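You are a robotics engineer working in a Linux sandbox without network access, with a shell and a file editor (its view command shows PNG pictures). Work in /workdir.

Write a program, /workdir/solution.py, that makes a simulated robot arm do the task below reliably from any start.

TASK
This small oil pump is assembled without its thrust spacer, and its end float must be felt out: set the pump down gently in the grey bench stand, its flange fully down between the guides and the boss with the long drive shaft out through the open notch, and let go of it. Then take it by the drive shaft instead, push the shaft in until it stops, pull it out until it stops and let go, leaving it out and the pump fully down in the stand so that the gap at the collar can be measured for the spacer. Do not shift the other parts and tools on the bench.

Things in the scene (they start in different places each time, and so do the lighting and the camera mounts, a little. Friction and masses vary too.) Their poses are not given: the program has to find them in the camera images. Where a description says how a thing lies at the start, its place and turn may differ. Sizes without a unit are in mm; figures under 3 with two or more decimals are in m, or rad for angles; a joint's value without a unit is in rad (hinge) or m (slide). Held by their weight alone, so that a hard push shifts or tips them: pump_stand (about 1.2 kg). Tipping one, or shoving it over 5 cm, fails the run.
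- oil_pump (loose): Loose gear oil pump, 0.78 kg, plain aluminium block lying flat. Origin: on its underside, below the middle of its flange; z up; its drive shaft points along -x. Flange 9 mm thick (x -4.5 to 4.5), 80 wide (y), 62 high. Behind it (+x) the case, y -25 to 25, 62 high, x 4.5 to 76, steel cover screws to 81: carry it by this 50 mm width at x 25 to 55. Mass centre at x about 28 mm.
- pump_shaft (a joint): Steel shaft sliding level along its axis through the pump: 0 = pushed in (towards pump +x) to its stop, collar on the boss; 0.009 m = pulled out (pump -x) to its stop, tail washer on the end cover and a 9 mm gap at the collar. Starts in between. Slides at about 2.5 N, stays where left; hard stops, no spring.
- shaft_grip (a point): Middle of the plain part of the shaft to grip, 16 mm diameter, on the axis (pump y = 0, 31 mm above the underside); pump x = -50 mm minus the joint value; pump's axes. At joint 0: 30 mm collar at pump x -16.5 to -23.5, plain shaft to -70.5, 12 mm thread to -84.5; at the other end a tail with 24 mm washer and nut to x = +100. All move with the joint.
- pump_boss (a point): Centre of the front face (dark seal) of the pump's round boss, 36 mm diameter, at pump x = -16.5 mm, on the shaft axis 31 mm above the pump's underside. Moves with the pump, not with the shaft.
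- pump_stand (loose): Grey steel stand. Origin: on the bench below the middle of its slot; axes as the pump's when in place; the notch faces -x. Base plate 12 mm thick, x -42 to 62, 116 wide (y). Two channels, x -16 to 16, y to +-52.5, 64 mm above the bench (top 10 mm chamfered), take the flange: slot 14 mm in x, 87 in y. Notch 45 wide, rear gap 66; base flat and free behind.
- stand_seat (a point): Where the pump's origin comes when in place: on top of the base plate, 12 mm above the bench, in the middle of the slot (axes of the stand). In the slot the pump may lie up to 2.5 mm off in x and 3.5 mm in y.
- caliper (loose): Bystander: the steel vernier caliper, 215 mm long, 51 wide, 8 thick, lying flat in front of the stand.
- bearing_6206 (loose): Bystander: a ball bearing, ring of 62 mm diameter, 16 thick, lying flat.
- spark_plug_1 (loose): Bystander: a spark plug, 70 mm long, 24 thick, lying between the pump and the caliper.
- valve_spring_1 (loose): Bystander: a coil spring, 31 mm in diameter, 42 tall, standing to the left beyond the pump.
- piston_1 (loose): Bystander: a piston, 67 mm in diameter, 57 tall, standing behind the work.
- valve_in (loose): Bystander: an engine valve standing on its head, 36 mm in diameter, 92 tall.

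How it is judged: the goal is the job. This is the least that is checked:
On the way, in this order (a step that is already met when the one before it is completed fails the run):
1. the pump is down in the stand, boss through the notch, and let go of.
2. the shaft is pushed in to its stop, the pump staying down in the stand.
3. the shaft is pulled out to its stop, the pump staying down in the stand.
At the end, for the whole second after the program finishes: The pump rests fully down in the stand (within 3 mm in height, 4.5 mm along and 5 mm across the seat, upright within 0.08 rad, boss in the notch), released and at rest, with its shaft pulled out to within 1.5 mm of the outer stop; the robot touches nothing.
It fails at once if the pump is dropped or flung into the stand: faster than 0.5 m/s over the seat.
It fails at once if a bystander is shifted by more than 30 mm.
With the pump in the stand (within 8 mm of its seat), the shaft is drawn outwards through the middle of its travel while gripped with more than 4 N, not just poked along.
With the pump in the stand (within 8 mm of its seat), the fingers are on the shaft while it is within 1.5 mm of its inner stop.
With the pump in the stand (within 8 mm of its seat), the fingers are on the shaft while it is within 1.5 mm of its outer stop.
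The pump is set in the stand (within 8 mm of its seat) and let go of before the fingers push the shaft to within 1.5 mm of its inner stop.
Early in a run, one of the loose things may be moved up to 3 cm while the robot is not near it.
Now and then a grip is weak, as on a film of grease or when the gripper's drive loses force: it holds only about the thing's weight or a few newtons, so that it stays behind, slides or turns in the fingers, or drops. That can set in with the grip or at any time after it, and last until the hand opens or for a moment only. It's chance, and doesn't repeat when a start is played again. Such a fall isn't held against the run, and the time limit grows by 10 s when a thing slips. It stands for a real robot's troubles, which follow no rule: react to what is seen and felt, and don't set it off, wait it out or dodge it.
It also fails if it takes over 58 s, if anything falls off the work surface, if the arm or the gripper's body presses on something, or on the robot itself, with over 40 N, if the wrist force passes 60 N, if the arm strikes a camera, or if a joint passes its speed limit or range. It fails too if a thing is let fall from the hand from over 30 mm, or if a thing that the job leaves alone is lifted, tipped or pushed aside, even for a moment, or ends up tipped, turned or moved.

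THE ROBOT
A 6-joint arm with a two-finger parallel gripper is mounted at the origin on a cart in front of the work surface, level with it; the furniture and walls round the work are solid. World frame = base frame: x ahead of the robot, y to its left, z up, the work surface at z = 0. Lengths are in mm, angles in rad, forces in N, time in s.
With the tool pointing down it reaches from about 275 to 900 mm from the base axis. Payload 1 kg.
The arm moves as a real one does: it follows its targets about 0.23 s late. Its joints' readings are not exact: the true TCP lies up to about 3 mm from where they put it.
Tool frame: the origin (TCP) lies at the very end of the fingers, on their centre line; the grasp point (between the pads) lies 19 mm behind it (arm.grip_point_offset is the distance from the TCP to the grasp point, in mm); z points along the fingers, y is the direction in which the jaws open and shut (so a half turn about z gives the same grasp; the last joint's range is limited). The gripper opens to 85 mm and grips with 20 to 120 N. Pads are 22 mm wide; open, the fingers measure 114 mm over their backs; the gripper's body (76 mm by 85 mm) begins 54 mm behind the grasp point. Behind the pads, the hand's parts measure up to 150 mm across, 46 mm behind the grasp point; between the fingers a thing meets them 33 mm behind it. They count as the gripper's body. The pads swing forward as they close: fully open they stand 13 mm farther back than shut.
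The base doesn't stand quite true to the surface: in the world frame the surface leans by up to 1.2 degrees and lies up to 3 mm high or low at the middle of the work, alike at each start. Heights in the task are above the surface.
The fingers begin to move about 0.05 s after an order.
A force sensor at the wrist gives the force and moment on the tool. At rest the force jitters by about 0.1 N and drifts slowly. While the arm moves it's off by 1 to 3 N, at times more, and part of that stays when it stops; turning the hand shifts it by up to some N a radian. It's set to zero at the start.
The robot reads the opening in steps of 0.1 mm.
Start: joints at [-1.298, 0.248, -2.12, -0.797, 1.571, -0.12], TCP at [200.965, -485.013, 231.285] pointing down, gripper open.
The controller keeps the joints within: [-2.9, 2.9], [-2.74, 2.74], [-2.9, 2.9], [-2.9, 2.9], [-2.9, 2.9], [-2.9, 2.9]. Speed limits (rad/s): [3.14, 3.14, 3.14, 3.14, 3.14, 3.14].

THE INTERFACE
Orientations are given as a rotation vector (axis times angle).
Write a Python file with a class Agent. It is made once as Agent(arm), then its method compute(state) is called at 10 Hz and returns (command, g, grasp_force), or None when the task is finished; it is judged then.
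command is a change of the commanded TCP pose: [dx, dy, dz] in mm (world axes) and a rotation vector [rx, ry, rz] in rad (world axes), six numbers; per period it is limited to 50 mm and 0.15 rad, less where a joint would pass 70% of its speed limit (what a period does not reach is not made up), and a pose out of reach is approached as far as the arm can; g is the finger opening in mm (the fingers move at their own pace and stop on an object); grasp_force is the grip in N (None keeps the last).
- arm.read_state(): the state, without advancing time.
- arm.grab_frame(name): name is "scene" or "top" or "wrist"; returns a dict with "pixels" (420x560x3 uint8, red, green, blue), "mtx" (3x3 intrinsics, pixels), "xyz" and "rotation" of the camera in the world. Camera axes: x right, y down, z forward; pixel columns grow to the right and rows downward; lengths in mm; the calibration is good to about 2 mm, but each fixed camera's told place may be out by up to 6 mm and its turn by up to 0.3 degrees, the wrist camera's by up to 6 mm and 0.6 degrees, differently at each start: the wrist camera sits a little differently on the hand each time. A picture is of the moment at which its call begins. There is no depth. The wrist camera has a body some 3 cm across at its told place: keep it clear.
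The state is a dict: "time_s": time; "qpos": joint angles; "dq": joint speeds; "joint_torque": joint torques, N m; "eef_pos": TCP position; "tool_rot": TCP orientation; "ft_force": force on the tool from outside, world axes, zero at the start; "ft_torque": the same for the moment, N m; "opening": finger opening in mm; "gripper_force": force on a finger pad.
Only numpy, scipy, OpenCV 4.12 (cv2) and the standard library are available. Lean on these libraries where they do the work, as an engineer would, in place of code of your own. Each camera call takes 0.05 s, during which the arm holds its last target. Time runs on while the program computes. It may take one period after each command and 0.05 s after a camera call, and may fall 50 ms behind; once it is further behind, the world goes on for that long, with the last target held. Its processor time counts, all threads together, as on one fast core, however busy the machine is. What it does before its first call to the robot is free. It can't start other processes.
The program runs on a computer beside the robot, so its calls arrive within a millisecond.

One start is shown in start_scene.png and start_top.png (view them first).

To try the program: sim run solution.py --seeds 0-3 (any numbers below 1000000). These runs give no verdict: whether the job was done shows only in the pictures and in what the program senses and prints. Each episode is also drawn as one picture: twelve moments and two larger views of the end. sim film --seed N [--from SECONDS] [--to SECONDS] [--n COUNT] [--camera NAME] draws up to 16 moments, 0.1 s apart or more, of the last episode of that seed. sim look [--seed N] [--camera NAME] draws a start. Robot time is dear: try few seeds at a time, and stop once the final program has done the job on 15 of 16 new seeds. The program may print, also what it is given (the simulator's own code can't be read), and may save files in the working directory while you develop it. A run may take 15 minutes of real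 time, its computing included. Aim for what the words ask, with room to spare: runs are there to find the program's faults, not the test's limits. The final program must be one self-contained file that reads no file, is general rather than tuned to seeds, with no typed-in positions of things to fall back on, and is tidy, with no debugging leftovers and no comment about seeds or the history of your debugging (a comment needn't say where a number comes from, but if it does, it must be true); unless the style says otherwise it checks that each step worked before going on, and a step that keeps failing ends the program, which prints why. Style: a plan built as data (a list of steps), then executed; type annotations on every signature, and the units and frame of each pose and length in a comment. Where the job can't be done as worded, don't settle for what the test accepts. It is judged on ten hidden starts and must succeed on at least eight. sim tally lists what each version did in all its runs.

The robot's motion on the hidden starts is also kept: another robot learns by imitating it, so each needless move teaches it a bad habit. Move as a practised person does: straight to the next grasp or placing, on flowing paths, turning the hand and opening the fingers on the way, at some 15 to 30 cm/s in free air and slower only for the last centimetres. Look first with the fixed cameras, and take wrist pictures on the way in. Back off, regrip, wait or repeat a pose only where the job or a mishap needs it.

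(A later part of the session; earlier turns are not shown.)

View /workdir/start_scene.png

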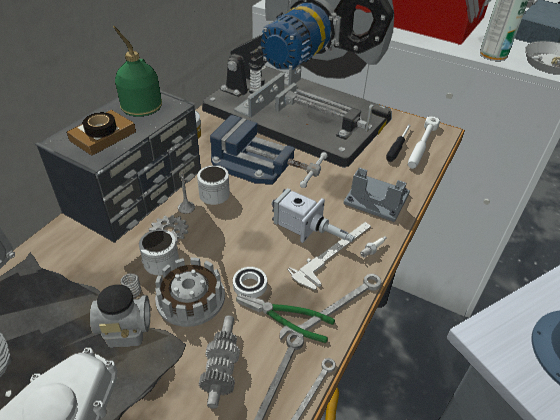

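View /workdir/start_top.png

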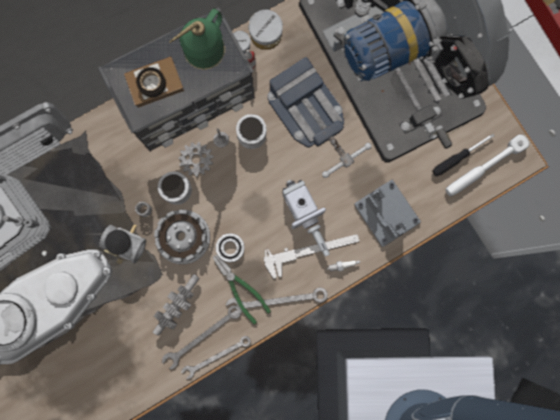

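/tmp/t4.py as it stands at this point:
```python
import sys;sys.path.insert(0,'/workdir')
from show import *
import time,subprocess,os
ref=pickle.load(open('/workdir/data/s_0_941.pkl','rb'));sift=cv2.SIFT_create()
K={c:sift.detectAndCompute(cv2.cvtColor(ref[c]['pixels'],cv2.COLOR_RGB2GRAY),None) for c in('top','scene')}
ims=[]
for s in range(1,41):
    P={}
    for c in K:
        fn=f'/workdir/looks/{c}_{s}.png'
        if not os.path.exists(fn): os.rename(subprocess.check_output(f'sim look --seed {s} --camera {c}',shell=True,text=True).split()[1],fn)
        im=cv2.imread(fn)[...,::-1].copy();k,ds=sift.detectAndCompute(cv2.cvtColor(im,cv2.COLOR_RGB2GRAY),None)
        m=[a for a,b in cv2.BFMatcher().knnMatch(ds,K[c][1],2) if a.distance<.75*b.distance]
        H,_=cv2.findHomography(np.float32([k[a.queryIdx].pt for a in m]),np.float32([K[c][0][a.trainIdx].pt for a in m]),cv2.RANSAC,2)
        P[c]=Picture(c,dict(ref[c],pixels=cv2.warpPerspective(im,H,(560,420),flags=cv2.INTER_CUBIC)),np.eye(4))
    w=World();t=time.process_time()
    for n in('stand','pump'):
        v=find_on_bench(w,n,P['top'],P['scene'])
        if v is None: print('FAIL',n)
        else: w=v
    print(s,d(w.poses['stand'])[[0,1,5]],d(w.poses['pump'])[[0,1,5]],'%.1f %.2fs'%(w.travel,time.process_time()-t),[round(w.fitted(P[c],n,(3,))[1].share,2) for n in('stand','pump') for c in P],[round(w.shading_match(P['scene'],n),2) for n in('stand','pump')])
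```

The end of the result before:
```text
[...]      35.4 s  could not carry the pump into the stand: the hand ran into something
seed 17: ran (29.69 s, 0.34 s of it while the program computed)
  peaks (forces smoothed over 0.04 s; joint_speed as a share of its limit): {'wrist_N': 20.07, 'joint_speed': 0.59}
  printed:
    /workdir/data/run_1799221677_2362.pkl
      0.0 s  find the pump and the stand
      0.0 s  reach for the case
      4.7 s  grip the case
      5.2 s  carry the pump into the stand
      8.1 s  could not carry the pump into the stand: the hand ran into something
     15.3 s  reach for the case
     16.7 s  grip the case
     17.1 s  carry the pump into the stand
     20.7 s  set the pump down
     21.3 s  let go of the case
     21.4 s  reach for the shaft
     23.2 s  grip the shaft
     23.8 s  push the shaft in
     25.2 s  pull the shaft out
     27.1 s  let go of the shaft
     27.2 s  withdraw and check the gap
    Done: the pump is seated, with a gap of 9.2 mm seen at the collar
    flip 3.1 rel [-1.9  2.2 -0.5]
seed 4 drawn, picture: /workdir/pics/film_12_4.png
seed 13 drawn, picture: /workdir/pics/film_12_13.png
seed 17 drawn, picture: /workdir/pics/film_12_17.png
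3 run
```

```bash
cd /workdir; python show.py 2360 7.5 10;  cp /tmp/a.png /tmp/b.png; python show.py 2362 5 16 | head -90;  sim film --seed 13 --from 8 --to 9.5 --n 4
```

View /tmp/a.png

View /workdir/pics/film_12_13.png

```text
 7.53 [559.7 209.3 104.6]  -48 e [40.6 -6.7  1.2] F [ 0.7 -0.0 -7.6] My 0.07 o 49.2 g 77 26ms
       [('stand', 109, 114), ('pump', 82, 95)] 0 pump [ -31.5    0.1   22.3 -180.0   -0.9   -0.2] stand [557.0 194.2   0.8   0.3   0.1 -71.2] tr 5.6 dl 0 rel [-42.4  -4.6  69.6  -0.8   1.0  23.1]
 7.68 [562.3 189.4 104.6]  -58 e [24.3 -3.5  1.1] F [ 0.7  0.4 -8.8] My 0.23 o 49.2 g 77 
 7.78 [563.2 181.1 104.7]  -63 e [16.7 -1.9 -3.5] F [-0.7  1.1 -7.9] My -0.06 o 49.2 g 77 
 7.88 [564.3 172.8 104.7]  -67 e [  8.5  -0.2 -10.7] F [ 0.3  0.5 -8.7] My 0.15 o 49.2 g 77 26ms
       [('stand', 72, 86), ('pump', 88, 100)] 0 pump [ -31.4    0.1   22.3 -180.0   -0.8   -0.2] stand [557.0 194.2   0.7   0.3   0.1 -71.2] tr 5.6 dl 0 rel [-8.7 -2.1 69.6 -0.8  0.7  4.4]
 8.03 [565.7 167.4 104.7]  -70 e [  3.0   0.1 -16.3] F [ 0.3 -0.2 -8.3] My 0.07 o 49.2 g 77 
 8.13 [567.8 166.5 102.9]  -71 e [  1.4  -1.6 -19.9] F [ 0.1  1.2 -7.2] My 0.03 o 49.2 g 77 
 8.23 [566.5 165.4  95.6]  -71 e [  0.8  -0.0 -18.2] F [-0.2  0.1 -9.2] My 0.04 o 49.2 g 77 
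 8.33 [566.2 165.1  89.2]  -71 e [  0.6   0.4 -17.3] F [-0.6  0.5 -9.3] My 0.02 o 49.2 g 77 
 8.43 [567.0 164.9  84.1]  -71 e [  0.2  -0.3 -17.7] F [-0.2  1.3 -8.2] My 0.04 o 49.2 g 77 
 8.53 [566.9 164.8  78.3]  -71 e [  0.1  -0.2 -17.4] F [-0.0  0.4 -8.9] My 0.02 o 49.2 g 77 
 8.63 [566.9 164.7  72.8]  -71 e [  0.0  -0.1 -17.3] F [ 0.2  0.8 -8.4] My 0.02 o 49.2 g 77 
 8.73 [567.0 164.7  67.4]  -71 e [ -0.0  -0.3 -17.5] F [ 0.4  0.6 -8.0] My 0.02 o 49.2 g 77 
 8.83 [568.4 165.0  63.8]  -71 e [ -0.2  -1.7 -19.3] F [-0.2 -3.1 -1.1] My -0.16 o 49.2 g 78 
 8.93 [572.1 165.9  63.5]  -71 e [-0.0  0.0  3.0] F [ -1.0 -12.2  26.1] My -0.53 o 49.2 g 81 
 9.03 [576.1 166.6  63.5]  -71 e [-0.6 -3.9  3.0] F [ -0.2 -14.8  43.4] My -0.79 o 49.2 g 83 
 9.13 [577.4 167.1  63.7]  -71 e [-0.6 -5.3  2.8] F [ 0.7 -0.9 18.1] My -0.39 o 49.2 g 80 
 9.23 [574.6 166.7  63.8]  -71 e [-0.1 -2.6  2.7] F [-0.0  1.6  1.0] My -0.18 o 49.2 g 79 
 9.33 [572.2 166.0  63.8]  -71 e [ 0.1 -0.1  7.2] F [ 0.2  1.1 -2.4] My -0.07 o 49.2 g 78 
 9.43 [571.1 165.8  63.8]  -71 e [ 0.2  1.1 16.2] F [ 0.1  3.1 -6.9] My 0.01 o 49.2 g 78 
 9.53 [569.6 165.3  64.2]  -71 e [ 0.2  2.7 29.3] F [ 0.9  1.9 -9.8] My 0.10 o 49.2 g 77 
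 9.63 [569.1 165.2  68.8]  -71 e [ 0.3  3.3 37.7] F [-0.6  0.5 -9.5] My 0.00 o 49.2 g 77 
 9.73 [570.0 165.2  78.5]  -71 e [-2.2  2.8 35.5] F [-0.1  0.2 -8.6] My 0.06 o 49.2 g 77 
 9.83 [571.7 165.6  91.7]  -71 e [-6.6  1.8 23.7] F [-0.8  1.0 -8.3] My 0.02 o 49.2 g 77 
 9.93 [572.8 165.8 103.8]  -71 e [-13.3   1.6  11.7] F [ 0.1  0.7 -7.3] My 0.03 o 49.2 g 77 
 5.04 [511.1 357.4  23.0]   22 e [-0.0 -0.3 -1.1] F [ 0.3 -0.2  0.0] My 0.02 o 60.1 g 0 
 5.14 [511.3 357.7  23.1]   22 e [ 0.2 -0.6 -1.3] F [ 2.3 -1.7 -1.1] My -0.34 o 49.2 g 79 
 5.24 [511.4 357.8  23.1]   22 e [ 0.2 -0.8  3.2] F [ 1.0 -2.8  4.4] My -0.53 o 49.2 g 79 
 5.34 [511.4 357.9  23.1]   22 e [ 0.3 -0.8 20.1] F [ 0.9 -3.6  6.1] My -0.69 o 49.2 g 80 22ms
       [('stand', 0, 0), ('pump', 253, 256)] 0 pump [ 30.4   0.3  22.4 179.9   0.4 179.9] stand [479.0  60.7   0.4  -0.2  -0.1 -64.0] tr 4.7 dl -2 rel [-250.4  189.9  -10.8   -0.2   -0.1  -93.8]
 5.49 [511.4 357.8  23.1]   22 e [ 0.3 -0.8 35.8] F [ 0.3  1.3 -1.0] My 0.21 o 49.2 g 79 
 5.59 [507.9 355.5  24.7]   22 e [-0.3  3.3 54.3] F [ 0.8 -1.5 -9.7] My -0.16 o 49.2 g 78 
 5.69 [508.7 356.2  38.3]   22 e [ 7.7 -2.1 60.8] F [-0.8 -1.3 -9.2] My -0.07 o 49.2 g 78 20ms
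       [('stand', 0, 0), ('pump', 240, 247)] 0 pump [ 30.5   0.3  22.3 179.9   0.3 179.9] stand [479.0  60.7   0.4  -0.2  -0.1 -64.0] tr 4.7 dl -2 rel [-250.1  186.6    4.1   -0.1   -0.7  -93.8]
 5.84 [511.7 358.0  65.1]   22 e [ 16.3 -10.2  39.9] F [-0.3  0.0 -7.0] My 0.03 o 49.2 g 78 
 5.94 [509.5 356.2  78.3]   23 e [ 27.6 -14.1  27.0] F [-0.3 -0.5 -7.8] My -0.09 o 49.2 g 78 
 6.04 [509.3 351.3  92.7]   25 e [ 48.6 -26.0  12.5] F [-0.9  0.7 -5.3] My 0.00 o 49.2 g 78 26ms
       [('stand', 15, 16), ('pump', 251, 253)] 0 pump [ 30.5   0.3  22.4 179.9   0.3 179.9] stand [479.0  60.7   0.4  -0.2  -0.1 -64.0] tr 4.7 dl -2 rel [-246.9  185.1   58.8   -0.2   -0.1  -90.8]
 6.19 [508.8 336.7 102.6]   29 e [ 55.9 -30.5   2.6] F [ 0.5  0.3 -7.4] My -0.04 o 49.2 g 78 
 6.29 [506.0 323.0 103.1]   34 e [ 66.6 -34.2   2.1] F [-2.0  0.2 -7.7] My 0.01 o 49.2 g 78 
 6.39 [505.3 301.1 103.3]   39 e [ 80.0 -42.3   1.8] F [ 0.9 -0.6 -8.1] My -0.03 o 49.2 g 78 24ms
       [('stand', 0, 0), ('pump', 223, 227)] 0 pump [ 30.5   0.3  22.4 179.9   0.3 179.9] stand [479.0  60.7   0.4  -0.2  -0.1 -64.0] tr 4.7 dl -2 rel [-211.0  158.5   69.0   -0.2   -0.5  -76.7]
 6.54 [504.2 267.5 104.0]   48 e [ 72.0 -38.8   1.2] F [ 2.3 -0.3 -8.8] My -0.24 o 49.2 g 78 
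 6.64 [502.8 249.2 104.5]   55 e [ 78.0 -41.8   0.7] F [-1.9  0.9 -6.8] My 0.16 o 49.2 g 78 
 6.74 [502.2 223.5 104.7]   62 e [ 87.9 -48.4   0.5] F [ 2.0 -0.5 -7.4] My 0.02 o 49.2 g 78 28ms
       [('stand', 1, 4), ('pump', 223, 228)] 0 pump [ 30.5   0.3  22.3 179.9   0.3 179.9] stand [479.0  60.7   0.4  -0.2  -0.1 -64.0] tr 4.7 dl -2 rel [-153.5  117.0   70.3   -0.2   -0.4  -54.2]
 6.89 [500.3 183.3 104.6]   73 e [ 74.4 -41.3   0.6] F [ 3.4 -1.6 -8.0] My -0.41 o 49.2 g 78 
 6.99 [499.0 163.2 105.1]   79 e [ 76.6 -42.3   0.1] F [-1.4  1.5 -8.4] My 0.21 o 49.2 g 78 
 7.09 [498.1 137.1 105.2]   87 e [ 75.6 -42.5  -0.0] F [-1.1 -1.6 -8.2] My 0.03 o 49.2 g 78 26ms
       [('stand', 7, 13), ('pump', 225, 230)] 0 pump [ 30.5   0.3  22.3 179.9   0.4 179.9] stand [479.0  60.7   0.4  -0.2  -0.1 -64.0] tr 4.7 dl -2 rel [-86.6  65.6  70.7  -0.2  -0.3 -29.2]
 7.24 [496.1  97.8 105.2]   97 e [ 50.6 -28.7   0.1] F [ 2.9 -1.6 -6.6] My -0.45 o 49.2 g 78 
 7.34 [494.8  79.0 105.4]  104 e [ 39.4 -22.2  -0.1] F [-0.8  0.8 -7.1] My 0.13 o 49.2 g 78 
 7.44 [493.8  59.9 105.4]  109 e [ 23.4 -13.3  -6.8] F [ 1.0  0.7 -7.5] My -0.07 o 49.2 g 78 26ms
       [('stand', 0, 23), ('pump', 154, 158)] 0 pump [ 30.5   0.3  22.3 180.0   0.3 179.9] stand [479.0  60.7   0.4  -0.2  -0.1 -64.0] tr 4.7 dl -2 rel [-22.9  16.9  70.8  -0.1  -0.3  -7.3]
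 7.59 [492.6  42.9 105.4]  113 e [  8.6  -4.7 -12.3] F [ 1.7 -0.7 -8.1] My -0.13 o 49.2 g 78 
 7.69 [493.2  38.2 105.6]  115 e [  4.1  -3.2 -17.9] F [ 0.9 -1.1 -6.9] My -0.04 o 49.2 g 78 
 7.79 [493.9  35.7 101.8]  116 e [ -1.9   6.7 -22.4] F [ 1.0  0.4 -7.2] My -0.08 o 49.2 g 78 46ms
       [('stand', 123, 133), ('pump', 160, 163)] 0 pump [ 30.7   0.5  22.6 179.9   0.3 179.9] stand [495.8  78.2   1.1  -0.0  -0.0 -64.1] tr 4.7 dl -2 rel [  6.8 -19.6  66.0   0.1  -0.5  -0.2]
 7.94 [492.0  34.1  92.0]  116 e [ -5.9  18.5 -18.1] F [ 0.1 -0.6 -7.9] My -0.01 o 49.2 g 78 
 8.04 [493.0  34.6  86.5]  116 e [ -7.2  21.0 -18.1] F [ 0.9 -0.6 -6.5] My 0.01 o 49.2 g 78 
 8.14 [503.4  37.8  86.0]  116 e [ 0.0 -0.0  3.0] F [ 2.8 -4.4 18.4] My 0.64 o 49.2 g 81 
 8.24 [504.4  45.0  75.8]  116 e [ 6.1 -4.0 13.2] F [-2.2  1.8 -1.5] My 0.79 o 49.2 g 79 
 8.34 [504.2  44.9  75.3]  116 e [ 6.0 -3.8 13.7] F [  0.5   2.7 -10.5] My -0.03 o 49.2 g 78 
 8.44 [504.4  41.3  82.6]  116 e [ 2.7 -2.4  6.4] F [ 0.8 -1.5 -8.7] My -0.13 o 49.2 g 78 
 8.54 [505.7  39.6  87.8]  116 e [ 0.6 -2.8  5.7] F [ 0.5  0.6 -6.7] My -0.02 o 49.2 g 78 
 8.64 [503.6  38.5  87.8]  116 e [ 0.6 -0.4 14.6] F [ 0.6 -0.7 -7.7] My -0.01 o 49.2 g 78 
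 8.74 [503.0  38.1  89.3]  116 e [ 0.4  0.3 22.8] F [ 0.3  0.0 -8.2] My -0.03 o 49.2 g 78 
 8.84 [502.4  37.9  93.9]  116 e [-2.9  2.7 22.0] F [ 0.2  0.5 -8.5] My -0.00 o 49.2 g 78 
 8.94 [501.6  37.8 101.2]  116 e [-9.4  6.9 14.7] F [ 0.5 -1.1 -7.6] My 0.01 o 49.2 g 78 
 9.04 [502.5  37.9 109.0]  115 e [-19.9  11.3   6.9] F [ 2.2  0.5 -6.9] My 0.01 o 49.2 g 78 
 9.14 [503.7  40.8 113.7]  114 e [-31.4  15.9   2.2] F [ 1.7 -0.1 -6.5] My -0.08 o 49.2 g 78 
 9.24 [503.1  47.9 114.7]  112 e [-41.7  22.1   1.2] F [ 1.5 -0.1 -7.8] My -0.11 o 49.2 g 78 
 9.34 [503.3  58.8 115.2]  109 e [-52.4  27.7   0.7] F [ 1.4  0.3 -8.1] My -0.05 o 49.2 g 78 
 9.44 [504.0  73.2 116.3]  104 e [-61.7  32.0  -0.4] F [ 2.2 -1.2 -7.7] My -0.06 o 49.2 g 78 
 9.54 [505.4  91.5 117.8]   99 e [-67.7  34.1  -2.0] F [ 1.8 -1.5 -6.7] My -0.08 o 49.2 g 78 
 9.64 [506.0 112.9 117.9]   93 e [-70.6  35.4  -2.1] F [ 1.7 -0.7 -7.7] My -0.04 o 49.2 g 78 
 9.74 [506.6 136.3 117.8]   86 e [-71.7  36.0  -1.9] F [-0.0  0.2 -7.4] My -0.02 o 49.2 g 78 
 9.84 [507.3 160.4 117.8]   79 e [-72.2  36.1  -1.9] F [ 2.1  0.5 -6.6] My -0.00 o 49.2 g 78 
 9.94 [507.8 184.8 117.6]   72 e [-72.4  36.2  -1.8] F [ 1.5 -0.2 -7.2] My -0.02 o 49.2 g 78 
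10.04 [508.4 209.3 117.5]   65 e [-72.5  36.3  -1.6] F [-1.0 -1.1 -7.3] My 0.00 o 49.2 g 78 
10.14 [508.9 233.8 117.3]   57 e [-71.0  35.5  -1.5] F [-0.6 -0.4 -7.2] My -0.01 o 49.2 g 78 
10.24 [509.5 258.3 117.2]   50 e [-65.2  32.6  -1.3] F [ 0.6 -0.3 -7.1] My -0.01 o 49.2 g 78 
10.34 [509.9 282.5 117.0]   43 e [-55.7  27.8  -1.2] F [ 0.2 -1.4 -6.0] My 0.01 o 49.2 g 78 
10.44 [510.2 304.6 116.9]   37 e [-43.7  21.9  -1.0] F [-0.1 -0.8 -8.4] My 0.02 o 49.2 g 78 
10.54 [510.4 323.0 116.7]   32 e [-30.6  15.4  -0.9] F [ 0.3 -0.2 -7.2] My 0.02 o 49.2 g 78 
10.64 [510.4 337.2 116.6]   27 e [-17.9   9.2  -5.3] F [-0.2 -0.2 -7.5] My 0.02 o 49.2 g 78 
10.74 [510.4 346.8 116.5]   25 e [ -9.3   5.0 -10.7] F [-0.8 -0.3 -7.4] My -0.02 o 49.2 g 78 
10.84 [510.8 352.1 115.6]   23 e [ -4.7   2.3 -17.8] F [-0.2  0.0 -6.9] My 0.02 o 49.2 g 78 
10.94 [509.9 353.8 110.9]   22 e [ -2.7   2.3 -21.1] F [ 0.0 -0.5 -6.7] My -0.04 o 49.2 g 78 
11.04 [509.7 355.1 104.7]   22 e [ -1.5   2.0 -22.9] F [-0.5  0.1 -7.1] My -0.06 o 49.2 g 78 
11.14 [510.6 356.2  98.3]   22 e [ -0.9   0.7 -24.5] F [ 0.4 -0.1 -7.3] My -0.00 o 49.2 g 78 
11.24 [510.9 356.8  90.6]   22 e [ -0.4   0.2 -24.8] F [ 0.5 -0.8 -7.9] My -0.05 o 49.2 g 78 
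11.34 [511.5 357.4  83.3]   22 e [ -0.2  -0.6 -25.0] F [ 0.8 -0.2 -7.6] My -0.03 o 49.2 g 78 
11.44 [511.8 357.7  75.6]   22 e [ -0.0  -1.0 -18.8] F [ 0.3 -1.0 -7.3] My -0.03 o 49.2 g 78 
11.54 [511.8 357.9  67.8]   22 e [  0.1  -1.2 -12.5] F [-0.0 -0.1 -7.6] My -0.03 o 49.2 g 78 
11.64 [511.2 357.5  61.3]   22 e [ 0.0 -0.4 -7.5] F [ 0.9 -1.6 -8.4] My -0.06 o 49.2 g 78 
11.74 [511.1 357.5  58.2]   22 e [ 0.1 -0.4 -5.9] F [ 0.7 -0.5 -7.6] My -0.06 o 49.2 g 78 
11.84 [511.5 357.7  56.6]   22 e [ 0.1 -0.8 -5.8] F [ 0.8  0.1 -7.3] My -0.03 o 49.2 g 78 
11.94 [511.3 357.6  54.8]   22 e [ 0.1 -0.5 -5.4] F [ 0.2  0.0 -7.3] My -0.02 o 49.2 g 78 
12.04 [511.0 357.5  52.9]   22 e [ 0.1 -0.2 -5.1] F [ 0.7 -0.5 -6.9] My -0.05 o 49.2 g 78 
12.14 [511.0 357.4  51.3]   22 e [ 0.1 -0.2 -5.0] F [ 0.2 -0.1 -7.3] My -0.03 o 49.2 g 78 
12.24 [510.8 357.4  49.7]   22 e [ 0.1 -0.0 -4.9] F [ 0.1 -0.4 -7.4] My -0.04 o 49.2 g 78 
12.34 [510.7 357.3  48.0]   22 e [ 0.1  0.1 -4.7] F [ 0.5 -0.3 -7.2] My -0.05 o 49.2 g 78 
12.44 [510.6 357.3  46.5]   22 e [ 0.1  0.2 -4.6] F [ 0.1 -0.3 -7.6] My -0.04 o 49.2 g 78 
12.54 [510.5 357.2  44.9]   22 e [ 0.0  0.4 -4.5] F [ 0.1 -0.5 -7.5] My -0.04 o 49.2 g 78 
12.64 [510.4 357.1  43.3]   22 e [ 0.0  0.5 -4.5] F [ 0.2 -0.6 -7.3] My -0.03 o 49.2 g 78 
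12.74 [510.2 357.0  41.7]   22 e [ 0.0  0.6 -4.4] F [ 0.1 -0.3 -7.4] My -0.03 o 49.2 g 78 
12.84 [510.1 357.0  40.1]   22 e [ 0.0  0.8 -4.3] F [ 0.4 -0.0 -7.5] My -0.04 o 49.2 g 78 
12.94 [510.0 356.9  38.5]   22 e [ 0.0  1.0 -4.2] F [ 0.2 -0.3 -7.6] My -0.03 o 49.2 g 78 
13.04 [510.0 356.9  36.9]   22 e [ 0.0  1.0 -4.1] F [ 0.4 -0.2 -7.2] My -0.05 o 49.2 g 78 
13.14 [510.5 357.1  35.8]   22 e [-0.0  0.4 -4.5] F [ 0.7 -0.3 -7.3] My -0.01 o 49.2 g 78 
13.24 [510.6 357.2  34.5]   22 e [ 0.0  0.2 -4.7] F [ 0.5 -0.5 -7.2] My -0.03 o 49.2 g 78 
13.34 [510.7 357.2  32.9]   22 e [-0.0  0.2 -4.6] F [ 0.4 -0.3 -7.8] My -0.04 o 49.2 g 78 
13.44 [510.8 357.3  31.5]   22 e [ 0.0  0.1 -4.7] F [ 0.2 -0.6 -7.4] My -0.03 o 49.2 g 78 
13.54 [510.8 357.3  30.1]   22 e [-0.0  0.0 -4.7] F [ 0.3 -0.7 -7.2] My -0.03 o 49.2 g 78 
picture: /workdir/pics/part_0_13.png
```

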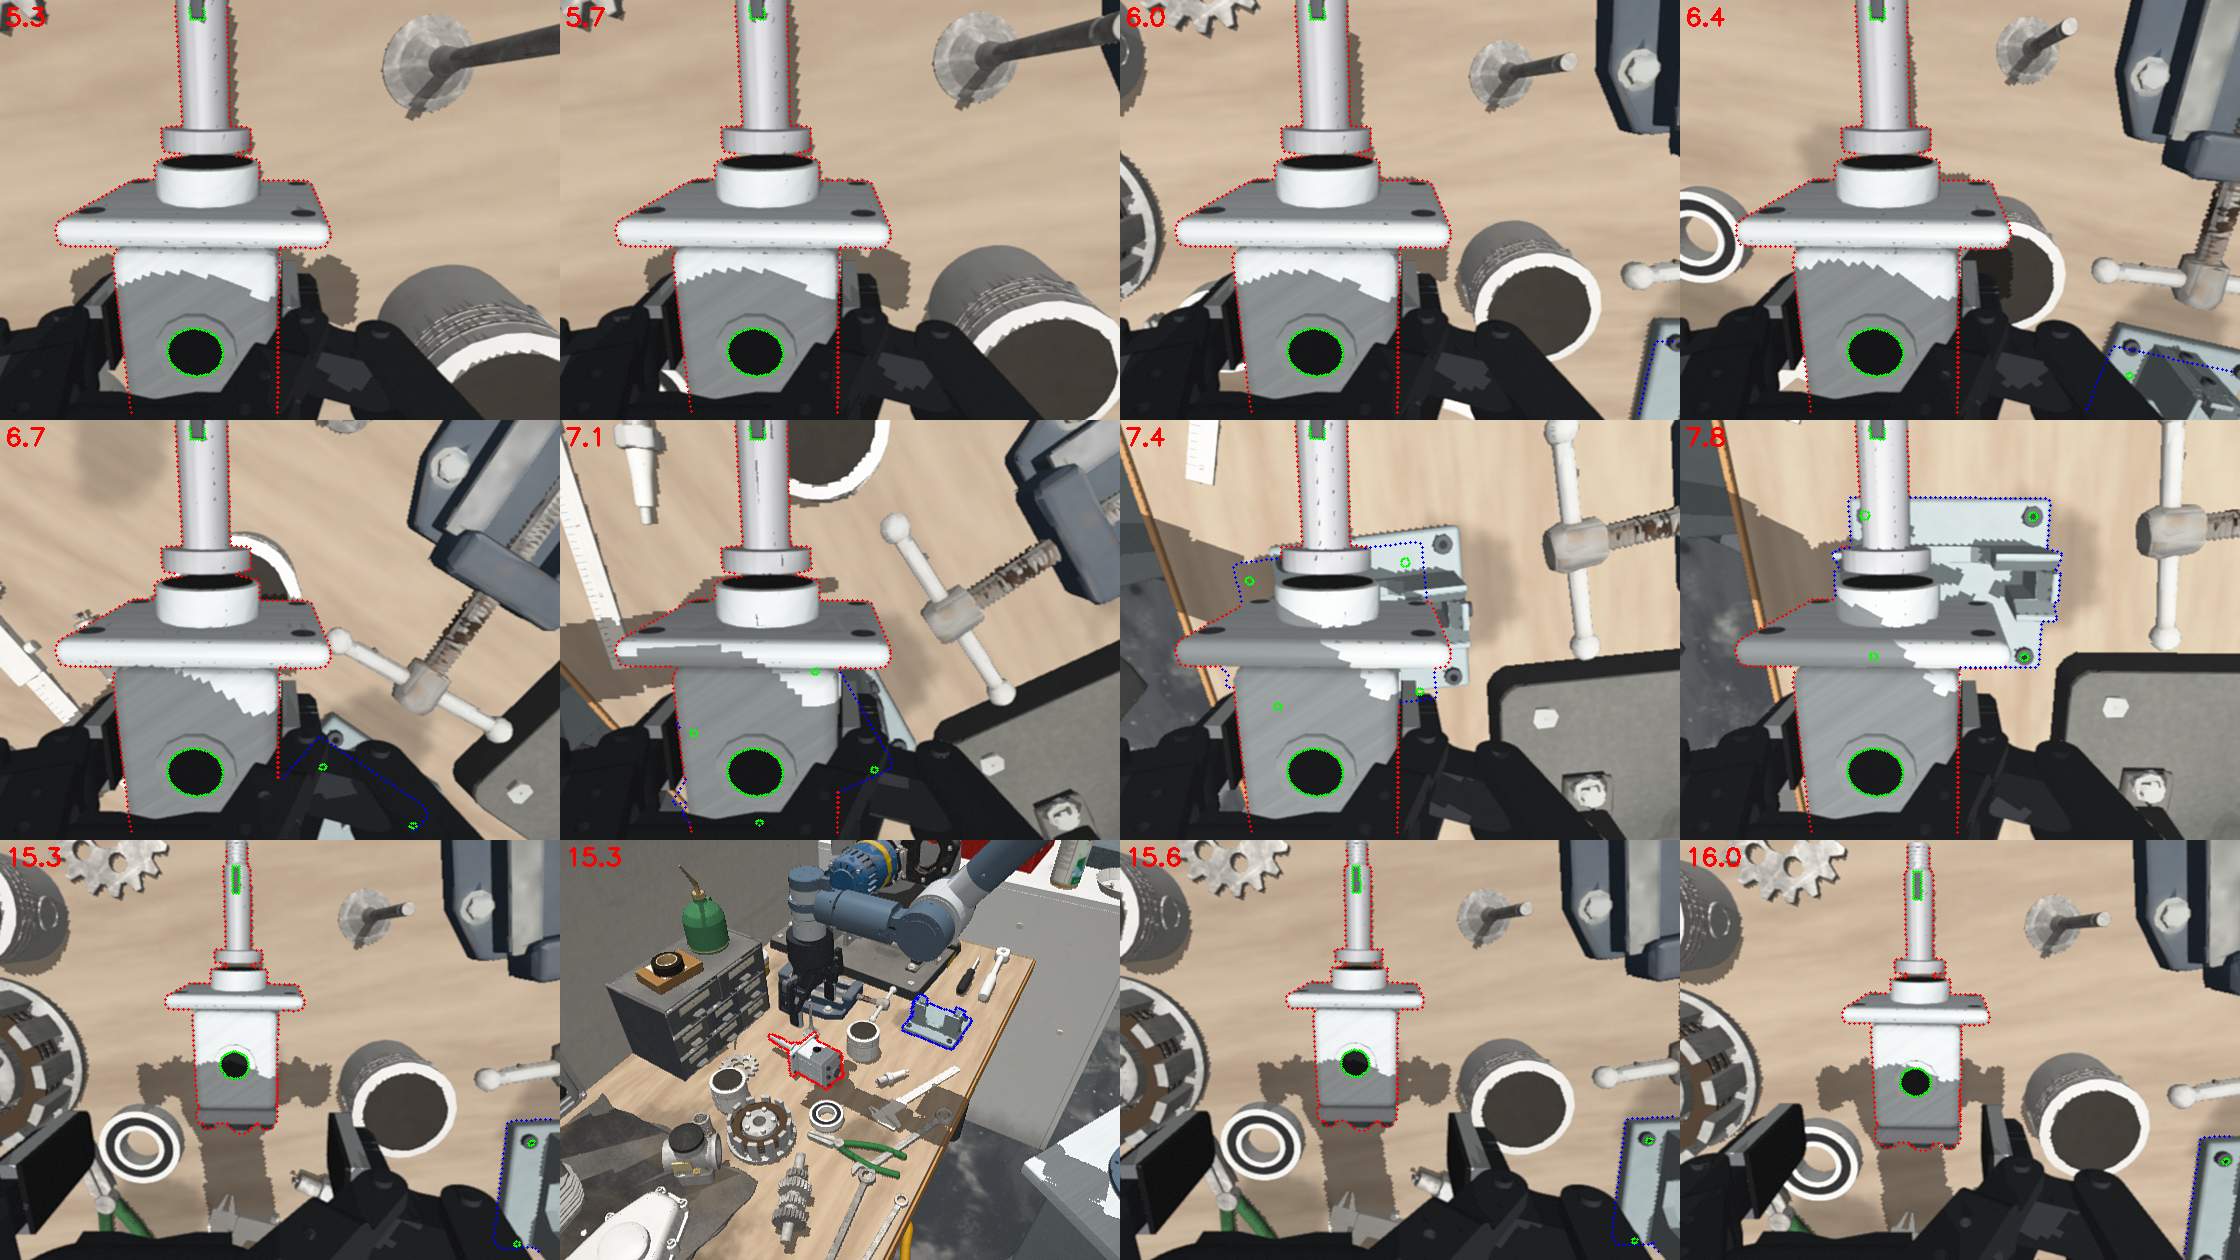

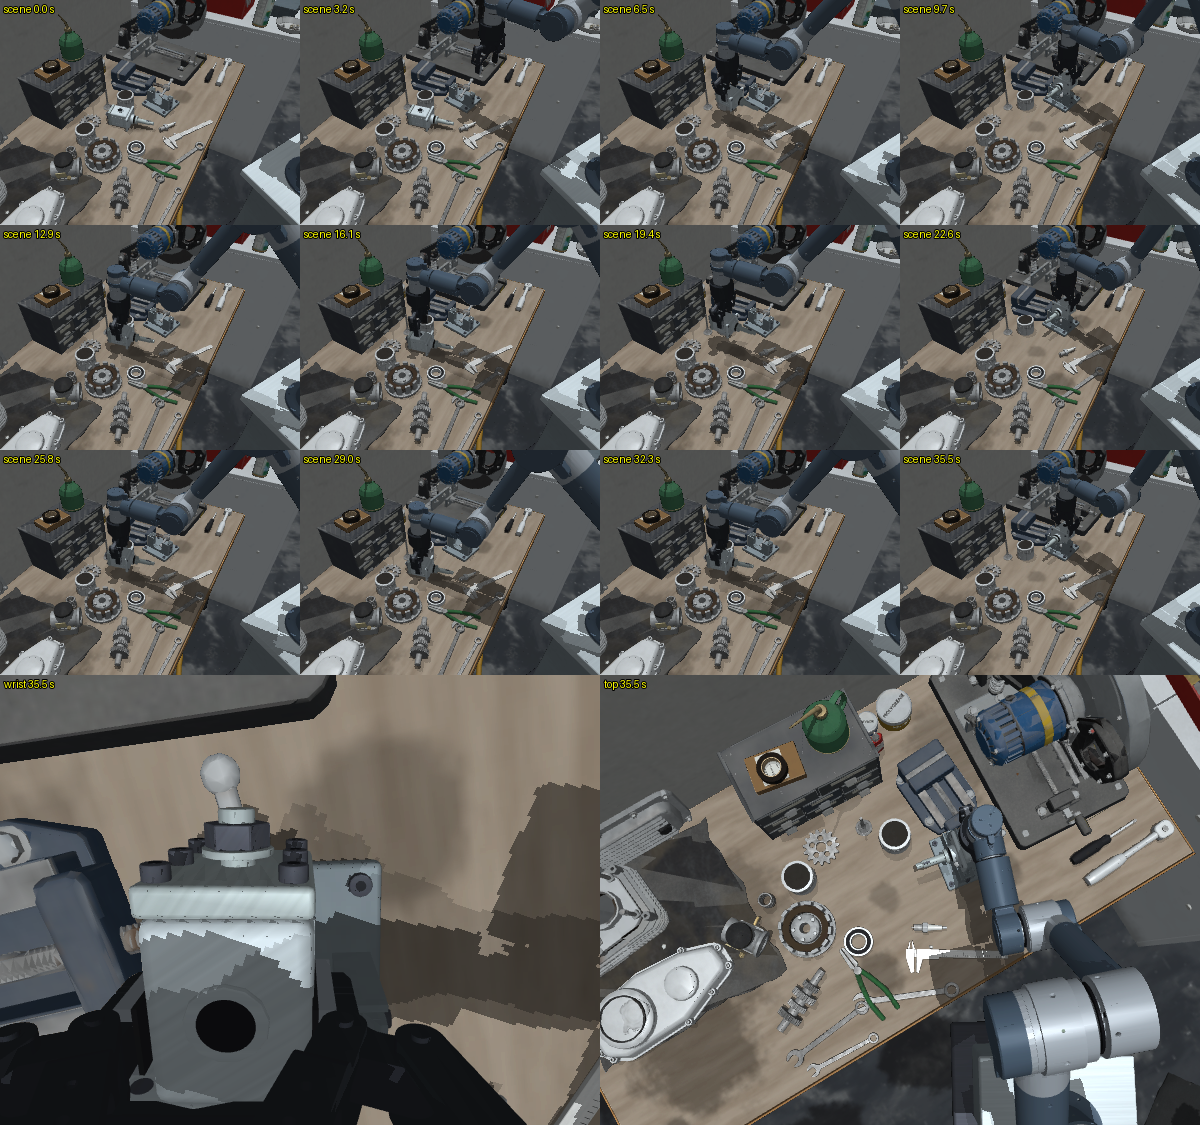

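```bash
cd /workdir; python show.py 2361 10.5 20 | grep -v 'F \[' ; cp /tmp/a.png /tmp/b.png; python show.py 2361 12.5 17 | grep 'F \['; python - <<'E'
s=open('/tmp/t4.py').read()
s=s.replace("range(1,41)","range(1,201)").replace("cv2.INTER_CUBIC)),np.eye(4))","cv2.INTER_CUBIC)),ref['state'],ref['state'])")
s=s[:s.index("    print(s,d")]+'''    H=np.linspace((548,206,38),(612,109,38),20);h=apply(inv(w.poses['stand']),H);h=h[(h[:,0]>-100)&(h[:,0]<105)]
    gap=np.abs(h[:,1]).min() if len(h) else 999
    m=[]
    for n,turn in(('stand',0),('stand',np.pi)):
        T=w.poses[n]@pose((10,0,0),(0,0,turn))@pose((-10,0,0));t,a=w.supposing(n,T).fitted(P['top'],n,(5,3));t,b=t.fitted(P['scene'],n,(8,4,3));m.append(a.share+b.share+t.shading_match(P['scene'],n)/2)
    y=np.degrees(yaw_of(w.poses['stand']));q=min(w.fitted(P['scene'],'pump',(3,))[1].share,1)
    if gap<65 or m[0]-m[1]<.25 or not -90<y<-30 or q<.8: print(s,d(w.poses['stand'])[[0,1,5]],d(w.poses['pump'])[[0,1,5]],'gap %.0f'%gap,'%.2f %.2f q %.2f'%(*m,q))
'''
open('/tmp/t4.py','w').write(s)
E
python /tmp/t4.py
```

View /tmp/b.png

```text
       [('stand', 182, 197), ('pump', 129, 137)] 0 pump [468.3 126.5   9.4   0.2  -0.4 -60.1] stand [466.6 126.4  -2.0   0.7   0.4 -60.1] tr 5.6 dl 1 rel [ 0.7  1.6 -0.6 -0.5 -0.8 -0.0]
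       [('stand', 175, 180), ('pump', 149, 152)] 0 pump [468.4 126.6   9.4   0.2  -0.3 -60.2] stand [466.7 126.5  -2.1   0.7   0.4 -60.1] tr 5.6 dl 1 rel [ 0.7  1.6 -0.5 -0.5 -0.7 -0.1]
       [('stand', 158, 160), ('pump', 168, 176)] 0 pump [468.6 126.7   9.5   0.2  -0.2 -60.3] stand [466.8 126.6  -2.0   0.7   0.4 -60.1] tr 5.6 dl 1 rel [ 0.7  1.7 -0.5 -0.5 -0.7 -0.2]
       [('stand', 108, 113), ('pump', 70, 80)] 0 pump [468.7 126.8   9.4   0.1  -0.2 -60.3] stand [467.0 126.7  -2.1   0.7   0.4 -60.1] tr 5.6 dl 1 rel [ 0.6  1.6 -0.5 -0.5 -0.6 -0.2]
       [('stand', 76, 84), ('pump', 61, 62)] 0 pump [468.7 126.8   9.4   0.1  -0.2 -60.3] stand [467.1 126.6  -2.1   0.6   0.4 -60.1] tr 5.6 dl 1 rel [ 0.6  1.7 -0.5 -0.5 -0.6 -0.2]
       [('stand', 123, 132)] 0 pump [468.4 130.9   8.6   0.6  -0.0 -60.2] stand [466.7 129.1  -1.1   0.6   0.4 -60.2] tr 9.5 dl 0 rel [-0.8  2.5 -2.3  0.0 -0.4 -0.1]
12.54 [439.7 174.7  31.1]  120 e [ 0.3  1.5 -2.9] F [ 0.2  1.5 -0.4] My 0.02 o 32.1 g 0 
12.64 [440.5 175.0  29.5]  120 e [ 0.2  0.6 -1.3] F [-0.4  1.5  0.2] My 0.03 o 32.1 g 0 
12.74 [441.0 175.2  29.0]  120 e [ 0.1  0.1 -0.8] F [-0.3  1.4  0.1] My 0.01 o 26.0 g 0 
12.84 [441.2 175.2  28.9]  120 e [ 0.1 -0.1 -0.7] F [-0.4  0.5  2.2] My 0.09 o 14.8 g 27 
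12.94 [441.2 175.3  28.9]  120 e [ 1.5 -0.1 -0.6] F [-0.9 -0.4  3.4] My 0.15 o 14.8 g 27 
13.04 [441.2 175.3  28.7]  120 e [ 3.0 -0.2 -0.4] F [-1.1 -0.4  4.1] My 0.18 o 14.8 g 27 
13.14 [441.4 175.4  28.7]  120 e [ 4.3 -0.5 -0.2] F [-1.4 -0.2  4.3] My 0.20 o 14.8 g 27 
13.24 [441.6 175.3  28.7]  120 e [ 5.5 -0.7 -0.2] F [-1.5 -0.1  4.2] My 0.18 o 14.8 g 27 
13.34 [442.3 174.9  28.9]  120 e [ 5.3 -1.1 -0.3] F [-2.8  0.5  4.5] My 0.38 o 14.8 g 27 
13.44 [443.3 173.5  28.9]  120 e [ 4.1 -1.2 -0.3] F [-2.4  2.3  2.5] My 0.43 o 14.8 g 27 
13.54 [444.0 172.3  29.0]  120 e [ 3.2 -1.2 -0.3] F [-2.8  3.0  0.8] My 0.51 o 14.8 g 26 
13.64 [444.5 171.1  29.0]  120 e [ 2.4 -1.0 -0.4] F [-3.3  3.6  0.9] My 0.51 o 14.8 g 26 
13.74 [444.9 170.2  28.9]  120 e [ 2.0 -0.9 -0.4] F [-2.8  3.8  1.9] My 0.51 o 14.8 g 26 
13.84 [445.2 169.6  28.9]  120 e [ 1.7 -0.7 -0.3] F [-2.7  4.2  2.8] My 0.52 o 14.8 g 27 
13.94 [445.5 169.0  28.9]  120 e [ 1.6 -0.5 -0.2] F [-2.8  4.1  3.5] My 0.51 o 14.8 g 27 
14.04 [445.6 168.7  28.9]  120 e [ 1.8 -0.4 -0.1] F [-3.6  4.1  5.0] My 0.62 o 14.8 g 27 
14.14 [445.7 168.6  28.8]  120 e [ 2.2 -0.4  0.1] F [-4.6  3.8  6.0] My 0.81 o 14.8 g 27 
14.24 [445.7 168.6  28.8]  120 e [-1.4 -0.3  0.3] F [-5.6  3.2  6.9] My 1.00 o 14.8 g 27 
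14.34 [445.8 168.1  28.7]  120 e [-3.3 -0.1  0.5] F [-5.4  2.3  7.3] My 0.95 o 14.8 g 27 
14.44 [445.8 167.9  28.6]  120 e [-4.9 -0.0  0.7] F [-4.6  2.8  7.2] My 0.81 o 14.8 g 27 
14.54 [445.8 167.9  28.6]  120 e [-6.3  0.0  0.9] F [-3.8  2.8  6.6] My 0.64 o 14.8 g 27 
14.64 [445.8 167.9  28.6]  120 e [-7.7  0.1  1.0] F [-1.4  3.7  4.8] My 0.19 o 14.8 g 27 
14.74 [445.4 168.0  28.5]  119 e [-8.8  0.4  1.1] F [1.7 2.8 3.0] My -0.32 o 14.8 g 27 
14.84 [444.3 169.6  28.5]  119 e [-8.2  0.6  1.2] F [1.8 1.4 2.8] My -0.34 o 14.8 g 27 
14.94 [443.0 172.0  28.8]  120 e [-6.0  0.5  0.9] F [2.3 1.3 1.6] My -0.43 o 14.8 g 26 
15.04 [441.8 174.0  28.9]  120 e [-4.2  0.6  0.8] F [2.9 1.6 0.6] My -0.46 o 14.8 g 26 
15.14 [440.9 175.6  29.0]  120 e [-2.8  0.6  0.7] F [ 2.8  2.7 -1.3] My -0.47 o 14.8 g 26 
15.24 [440.2 176.7  29.0]  120 e [-2.1  0.7  0.6] F [ 2.8  2.9 -1.6] My -0.47 o 14.8 g 26 
15.34 [439.8 177.4  29.0]  120 e [-1.7  0.8  0.5] F [ 2.9  3.1 -1.5] My -0.46 o 14.8 g 26 
15.44 [439.5 177.9  29.0]  120 e [-1.6  0.9  0.4] F [ 2.4  2.8 -0.9] My -0.48 o 14.8 g 26 
15.54 [439.2 178.4  29.0]  120 e [-1.5  0.9  0.3] F [ 2.8  2.5 -2.0] My -0.47 o 14.8 g 26 
15.64 [438.9 178.9  29.0]  120 e [-1.5  0.9  0.1] F [ 2.6  2.4 -2.4] My -0.47 o 14.8 g 26 
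15.74 [438.7 179.3  29.0]  120 e [-1.5  0.9 -0.0] F [ 2.6  1.6 -3.0] My -0.47 o 14.8 g 26 
15.84 [438.5 179.7  29.1]  120 e [-1.6  0.8 -0.2] F [ 2.3  0.7 -2.8] My -0.46 o 14.8 g 26 
15.94 [438.5 180.1  29.2]  120 e [-1.8  0.6 -0.5] F [ 2.9  0.8 -3.1] My -0.50 o 14.8 g 26 
16.04 [438.5 180.7  29.4]  120 e [-1.7  0.3 -0.8] F [ 2.9  0.5 -3.5] My -0.50 o 14.8 g 26 
16.14 [438.4 181.2  29.5]  120 e [-1.7  0.1 -1.0] F [ 2.8  0.4 -3.6] My -0.50 o 14.8 g 26 
16.24 [438.4 181.8  29.6]  120 e [-1.7 -0.2 -1.2] F [ 2.5  0.0 -3.0] My -0.48 o 14.8 g 26 
16.34 [438.3 182.1  29.3]  120 e [-1.9 -0.4 -1.1] F [ 3.1  0.2 -3.2] My -0.56 o 14.8 g 26 
16.44 [438.1 182.6  29.0]  120 e [-1.9 -0.5 -1.0] F [ 3.1  0.4 -2.5] My -0.58 o 14.8 g 26 
16.54 [438.1 183.0  29.0]  120 e [-0.0 -0.6 -0.9] F [ 3.4 -0.0 -0.7] My -0.62 o 14.8 g 26 
16.64 [437.5 185.6  28.9]  120 e [ 2.5 -1.3  3.7] F [-0.4  1.8 -0.2] My 0.09 o 20.8 g 0 
16.74 [437.5 185.4  28.8]  120 e [ 2.3 -1.2 12.8] F [ 0.6  1.5 -0.3] My -0.04 o 31.9 g 0 
16.84 [437.1 185.0  28.9]  120 e [ 2.0 -0.5 26.2] F [-0.3  1.2 -0.3] My 0.00 o 32.1 g 0 
16.94 [436.4 184.7  32.7]  120 e [ 2.0  0.5 40.4] F [-0.9  1.7 -0.1] My 0.05 o 32.1 g 0 
13 [538.8 219.7 -71.5] [507.2 370.3  41.2] gap 4 2.29 1.71 q 0.89
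21 [503.3 116.5 -79.6] [535.9 343.7  77.5] gap 60 2.26 1.74 q 0.95
23 [486.2  79.7 -78.5] [508.8 317.3 149.3] gap 93 1.87 1.69 q 0.95
35 [472.0 165.7 -39.4] [514.7 346.0 111.7] gap 58 2.22 1.89 q 0.94
45 [479.5 142.8 -37.4] [488.6 308.7  70.7] gap 62 2.01 1.67 q 0.85
52 [463.4 154.5 -82.9] [527.5 333.0  80.0] gap 90 1.98 1.78 q 0.98
75 [521.6 246.5 -75.5] [488.5 386.8  41.5] gap 15 2.26 1.66 q 0.85
76 [511.1 220.0 -48.9] [508.4 378.7  52.1] gap 10 2.09 1.57 q 0.70
89 [531.9 207.9 -41.2] [458.3 298.6  30.7] gap 1 2.20 1.72 q 0.94
96 [483.6 211.5 -51.5] [482.8 385.0 -55.4] gap 42 2.16 1.60 q 0.93
98 [490.4 183.1 -69.4] [502.8 346.8 -97.8] gap 62 2.28 1.75 q 0.90
117 [471.6  36.0 -67.1] [500.7 358.4  60.7] gap 142 1.99 1.45 q 0.68
148 [509.9 122.9 -79.1] [504.3 360.4  44.6] gap 53 2.29 1.79 q 0.95
151 [506.3 114.4 -51.5] [559.4 378.4 163.7] gap 79 1.84 1.72 q 0.98
156 [451.7  88.5 -80.2] [503.7 286.0  28.5] gap 115 1.86 1.76 q 0.94
161 [444.6  92.2 -57.1] [ 513.4  357.8 -112.5] gap 149 2.20 1.64 q 0.76
183 [510.5 147.5 -79.4] [493.8 282.0 167.5] gap 48 2.15 1.67 q 0.99
189 [490.8 124.6 -37.7] [490.2 337.4 -61.2] gap 64 2.21 1.74 q 0.90
191 [470.7  72.8 -65.3] [ 542.7  321.9 -115.3] gap 126 2.22 1.62 q 0.79
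194 [527.7 224.3 -61.5] [ 498.4  338.1 -140.9] gap 9 2.12 1.55 q 0.89
```

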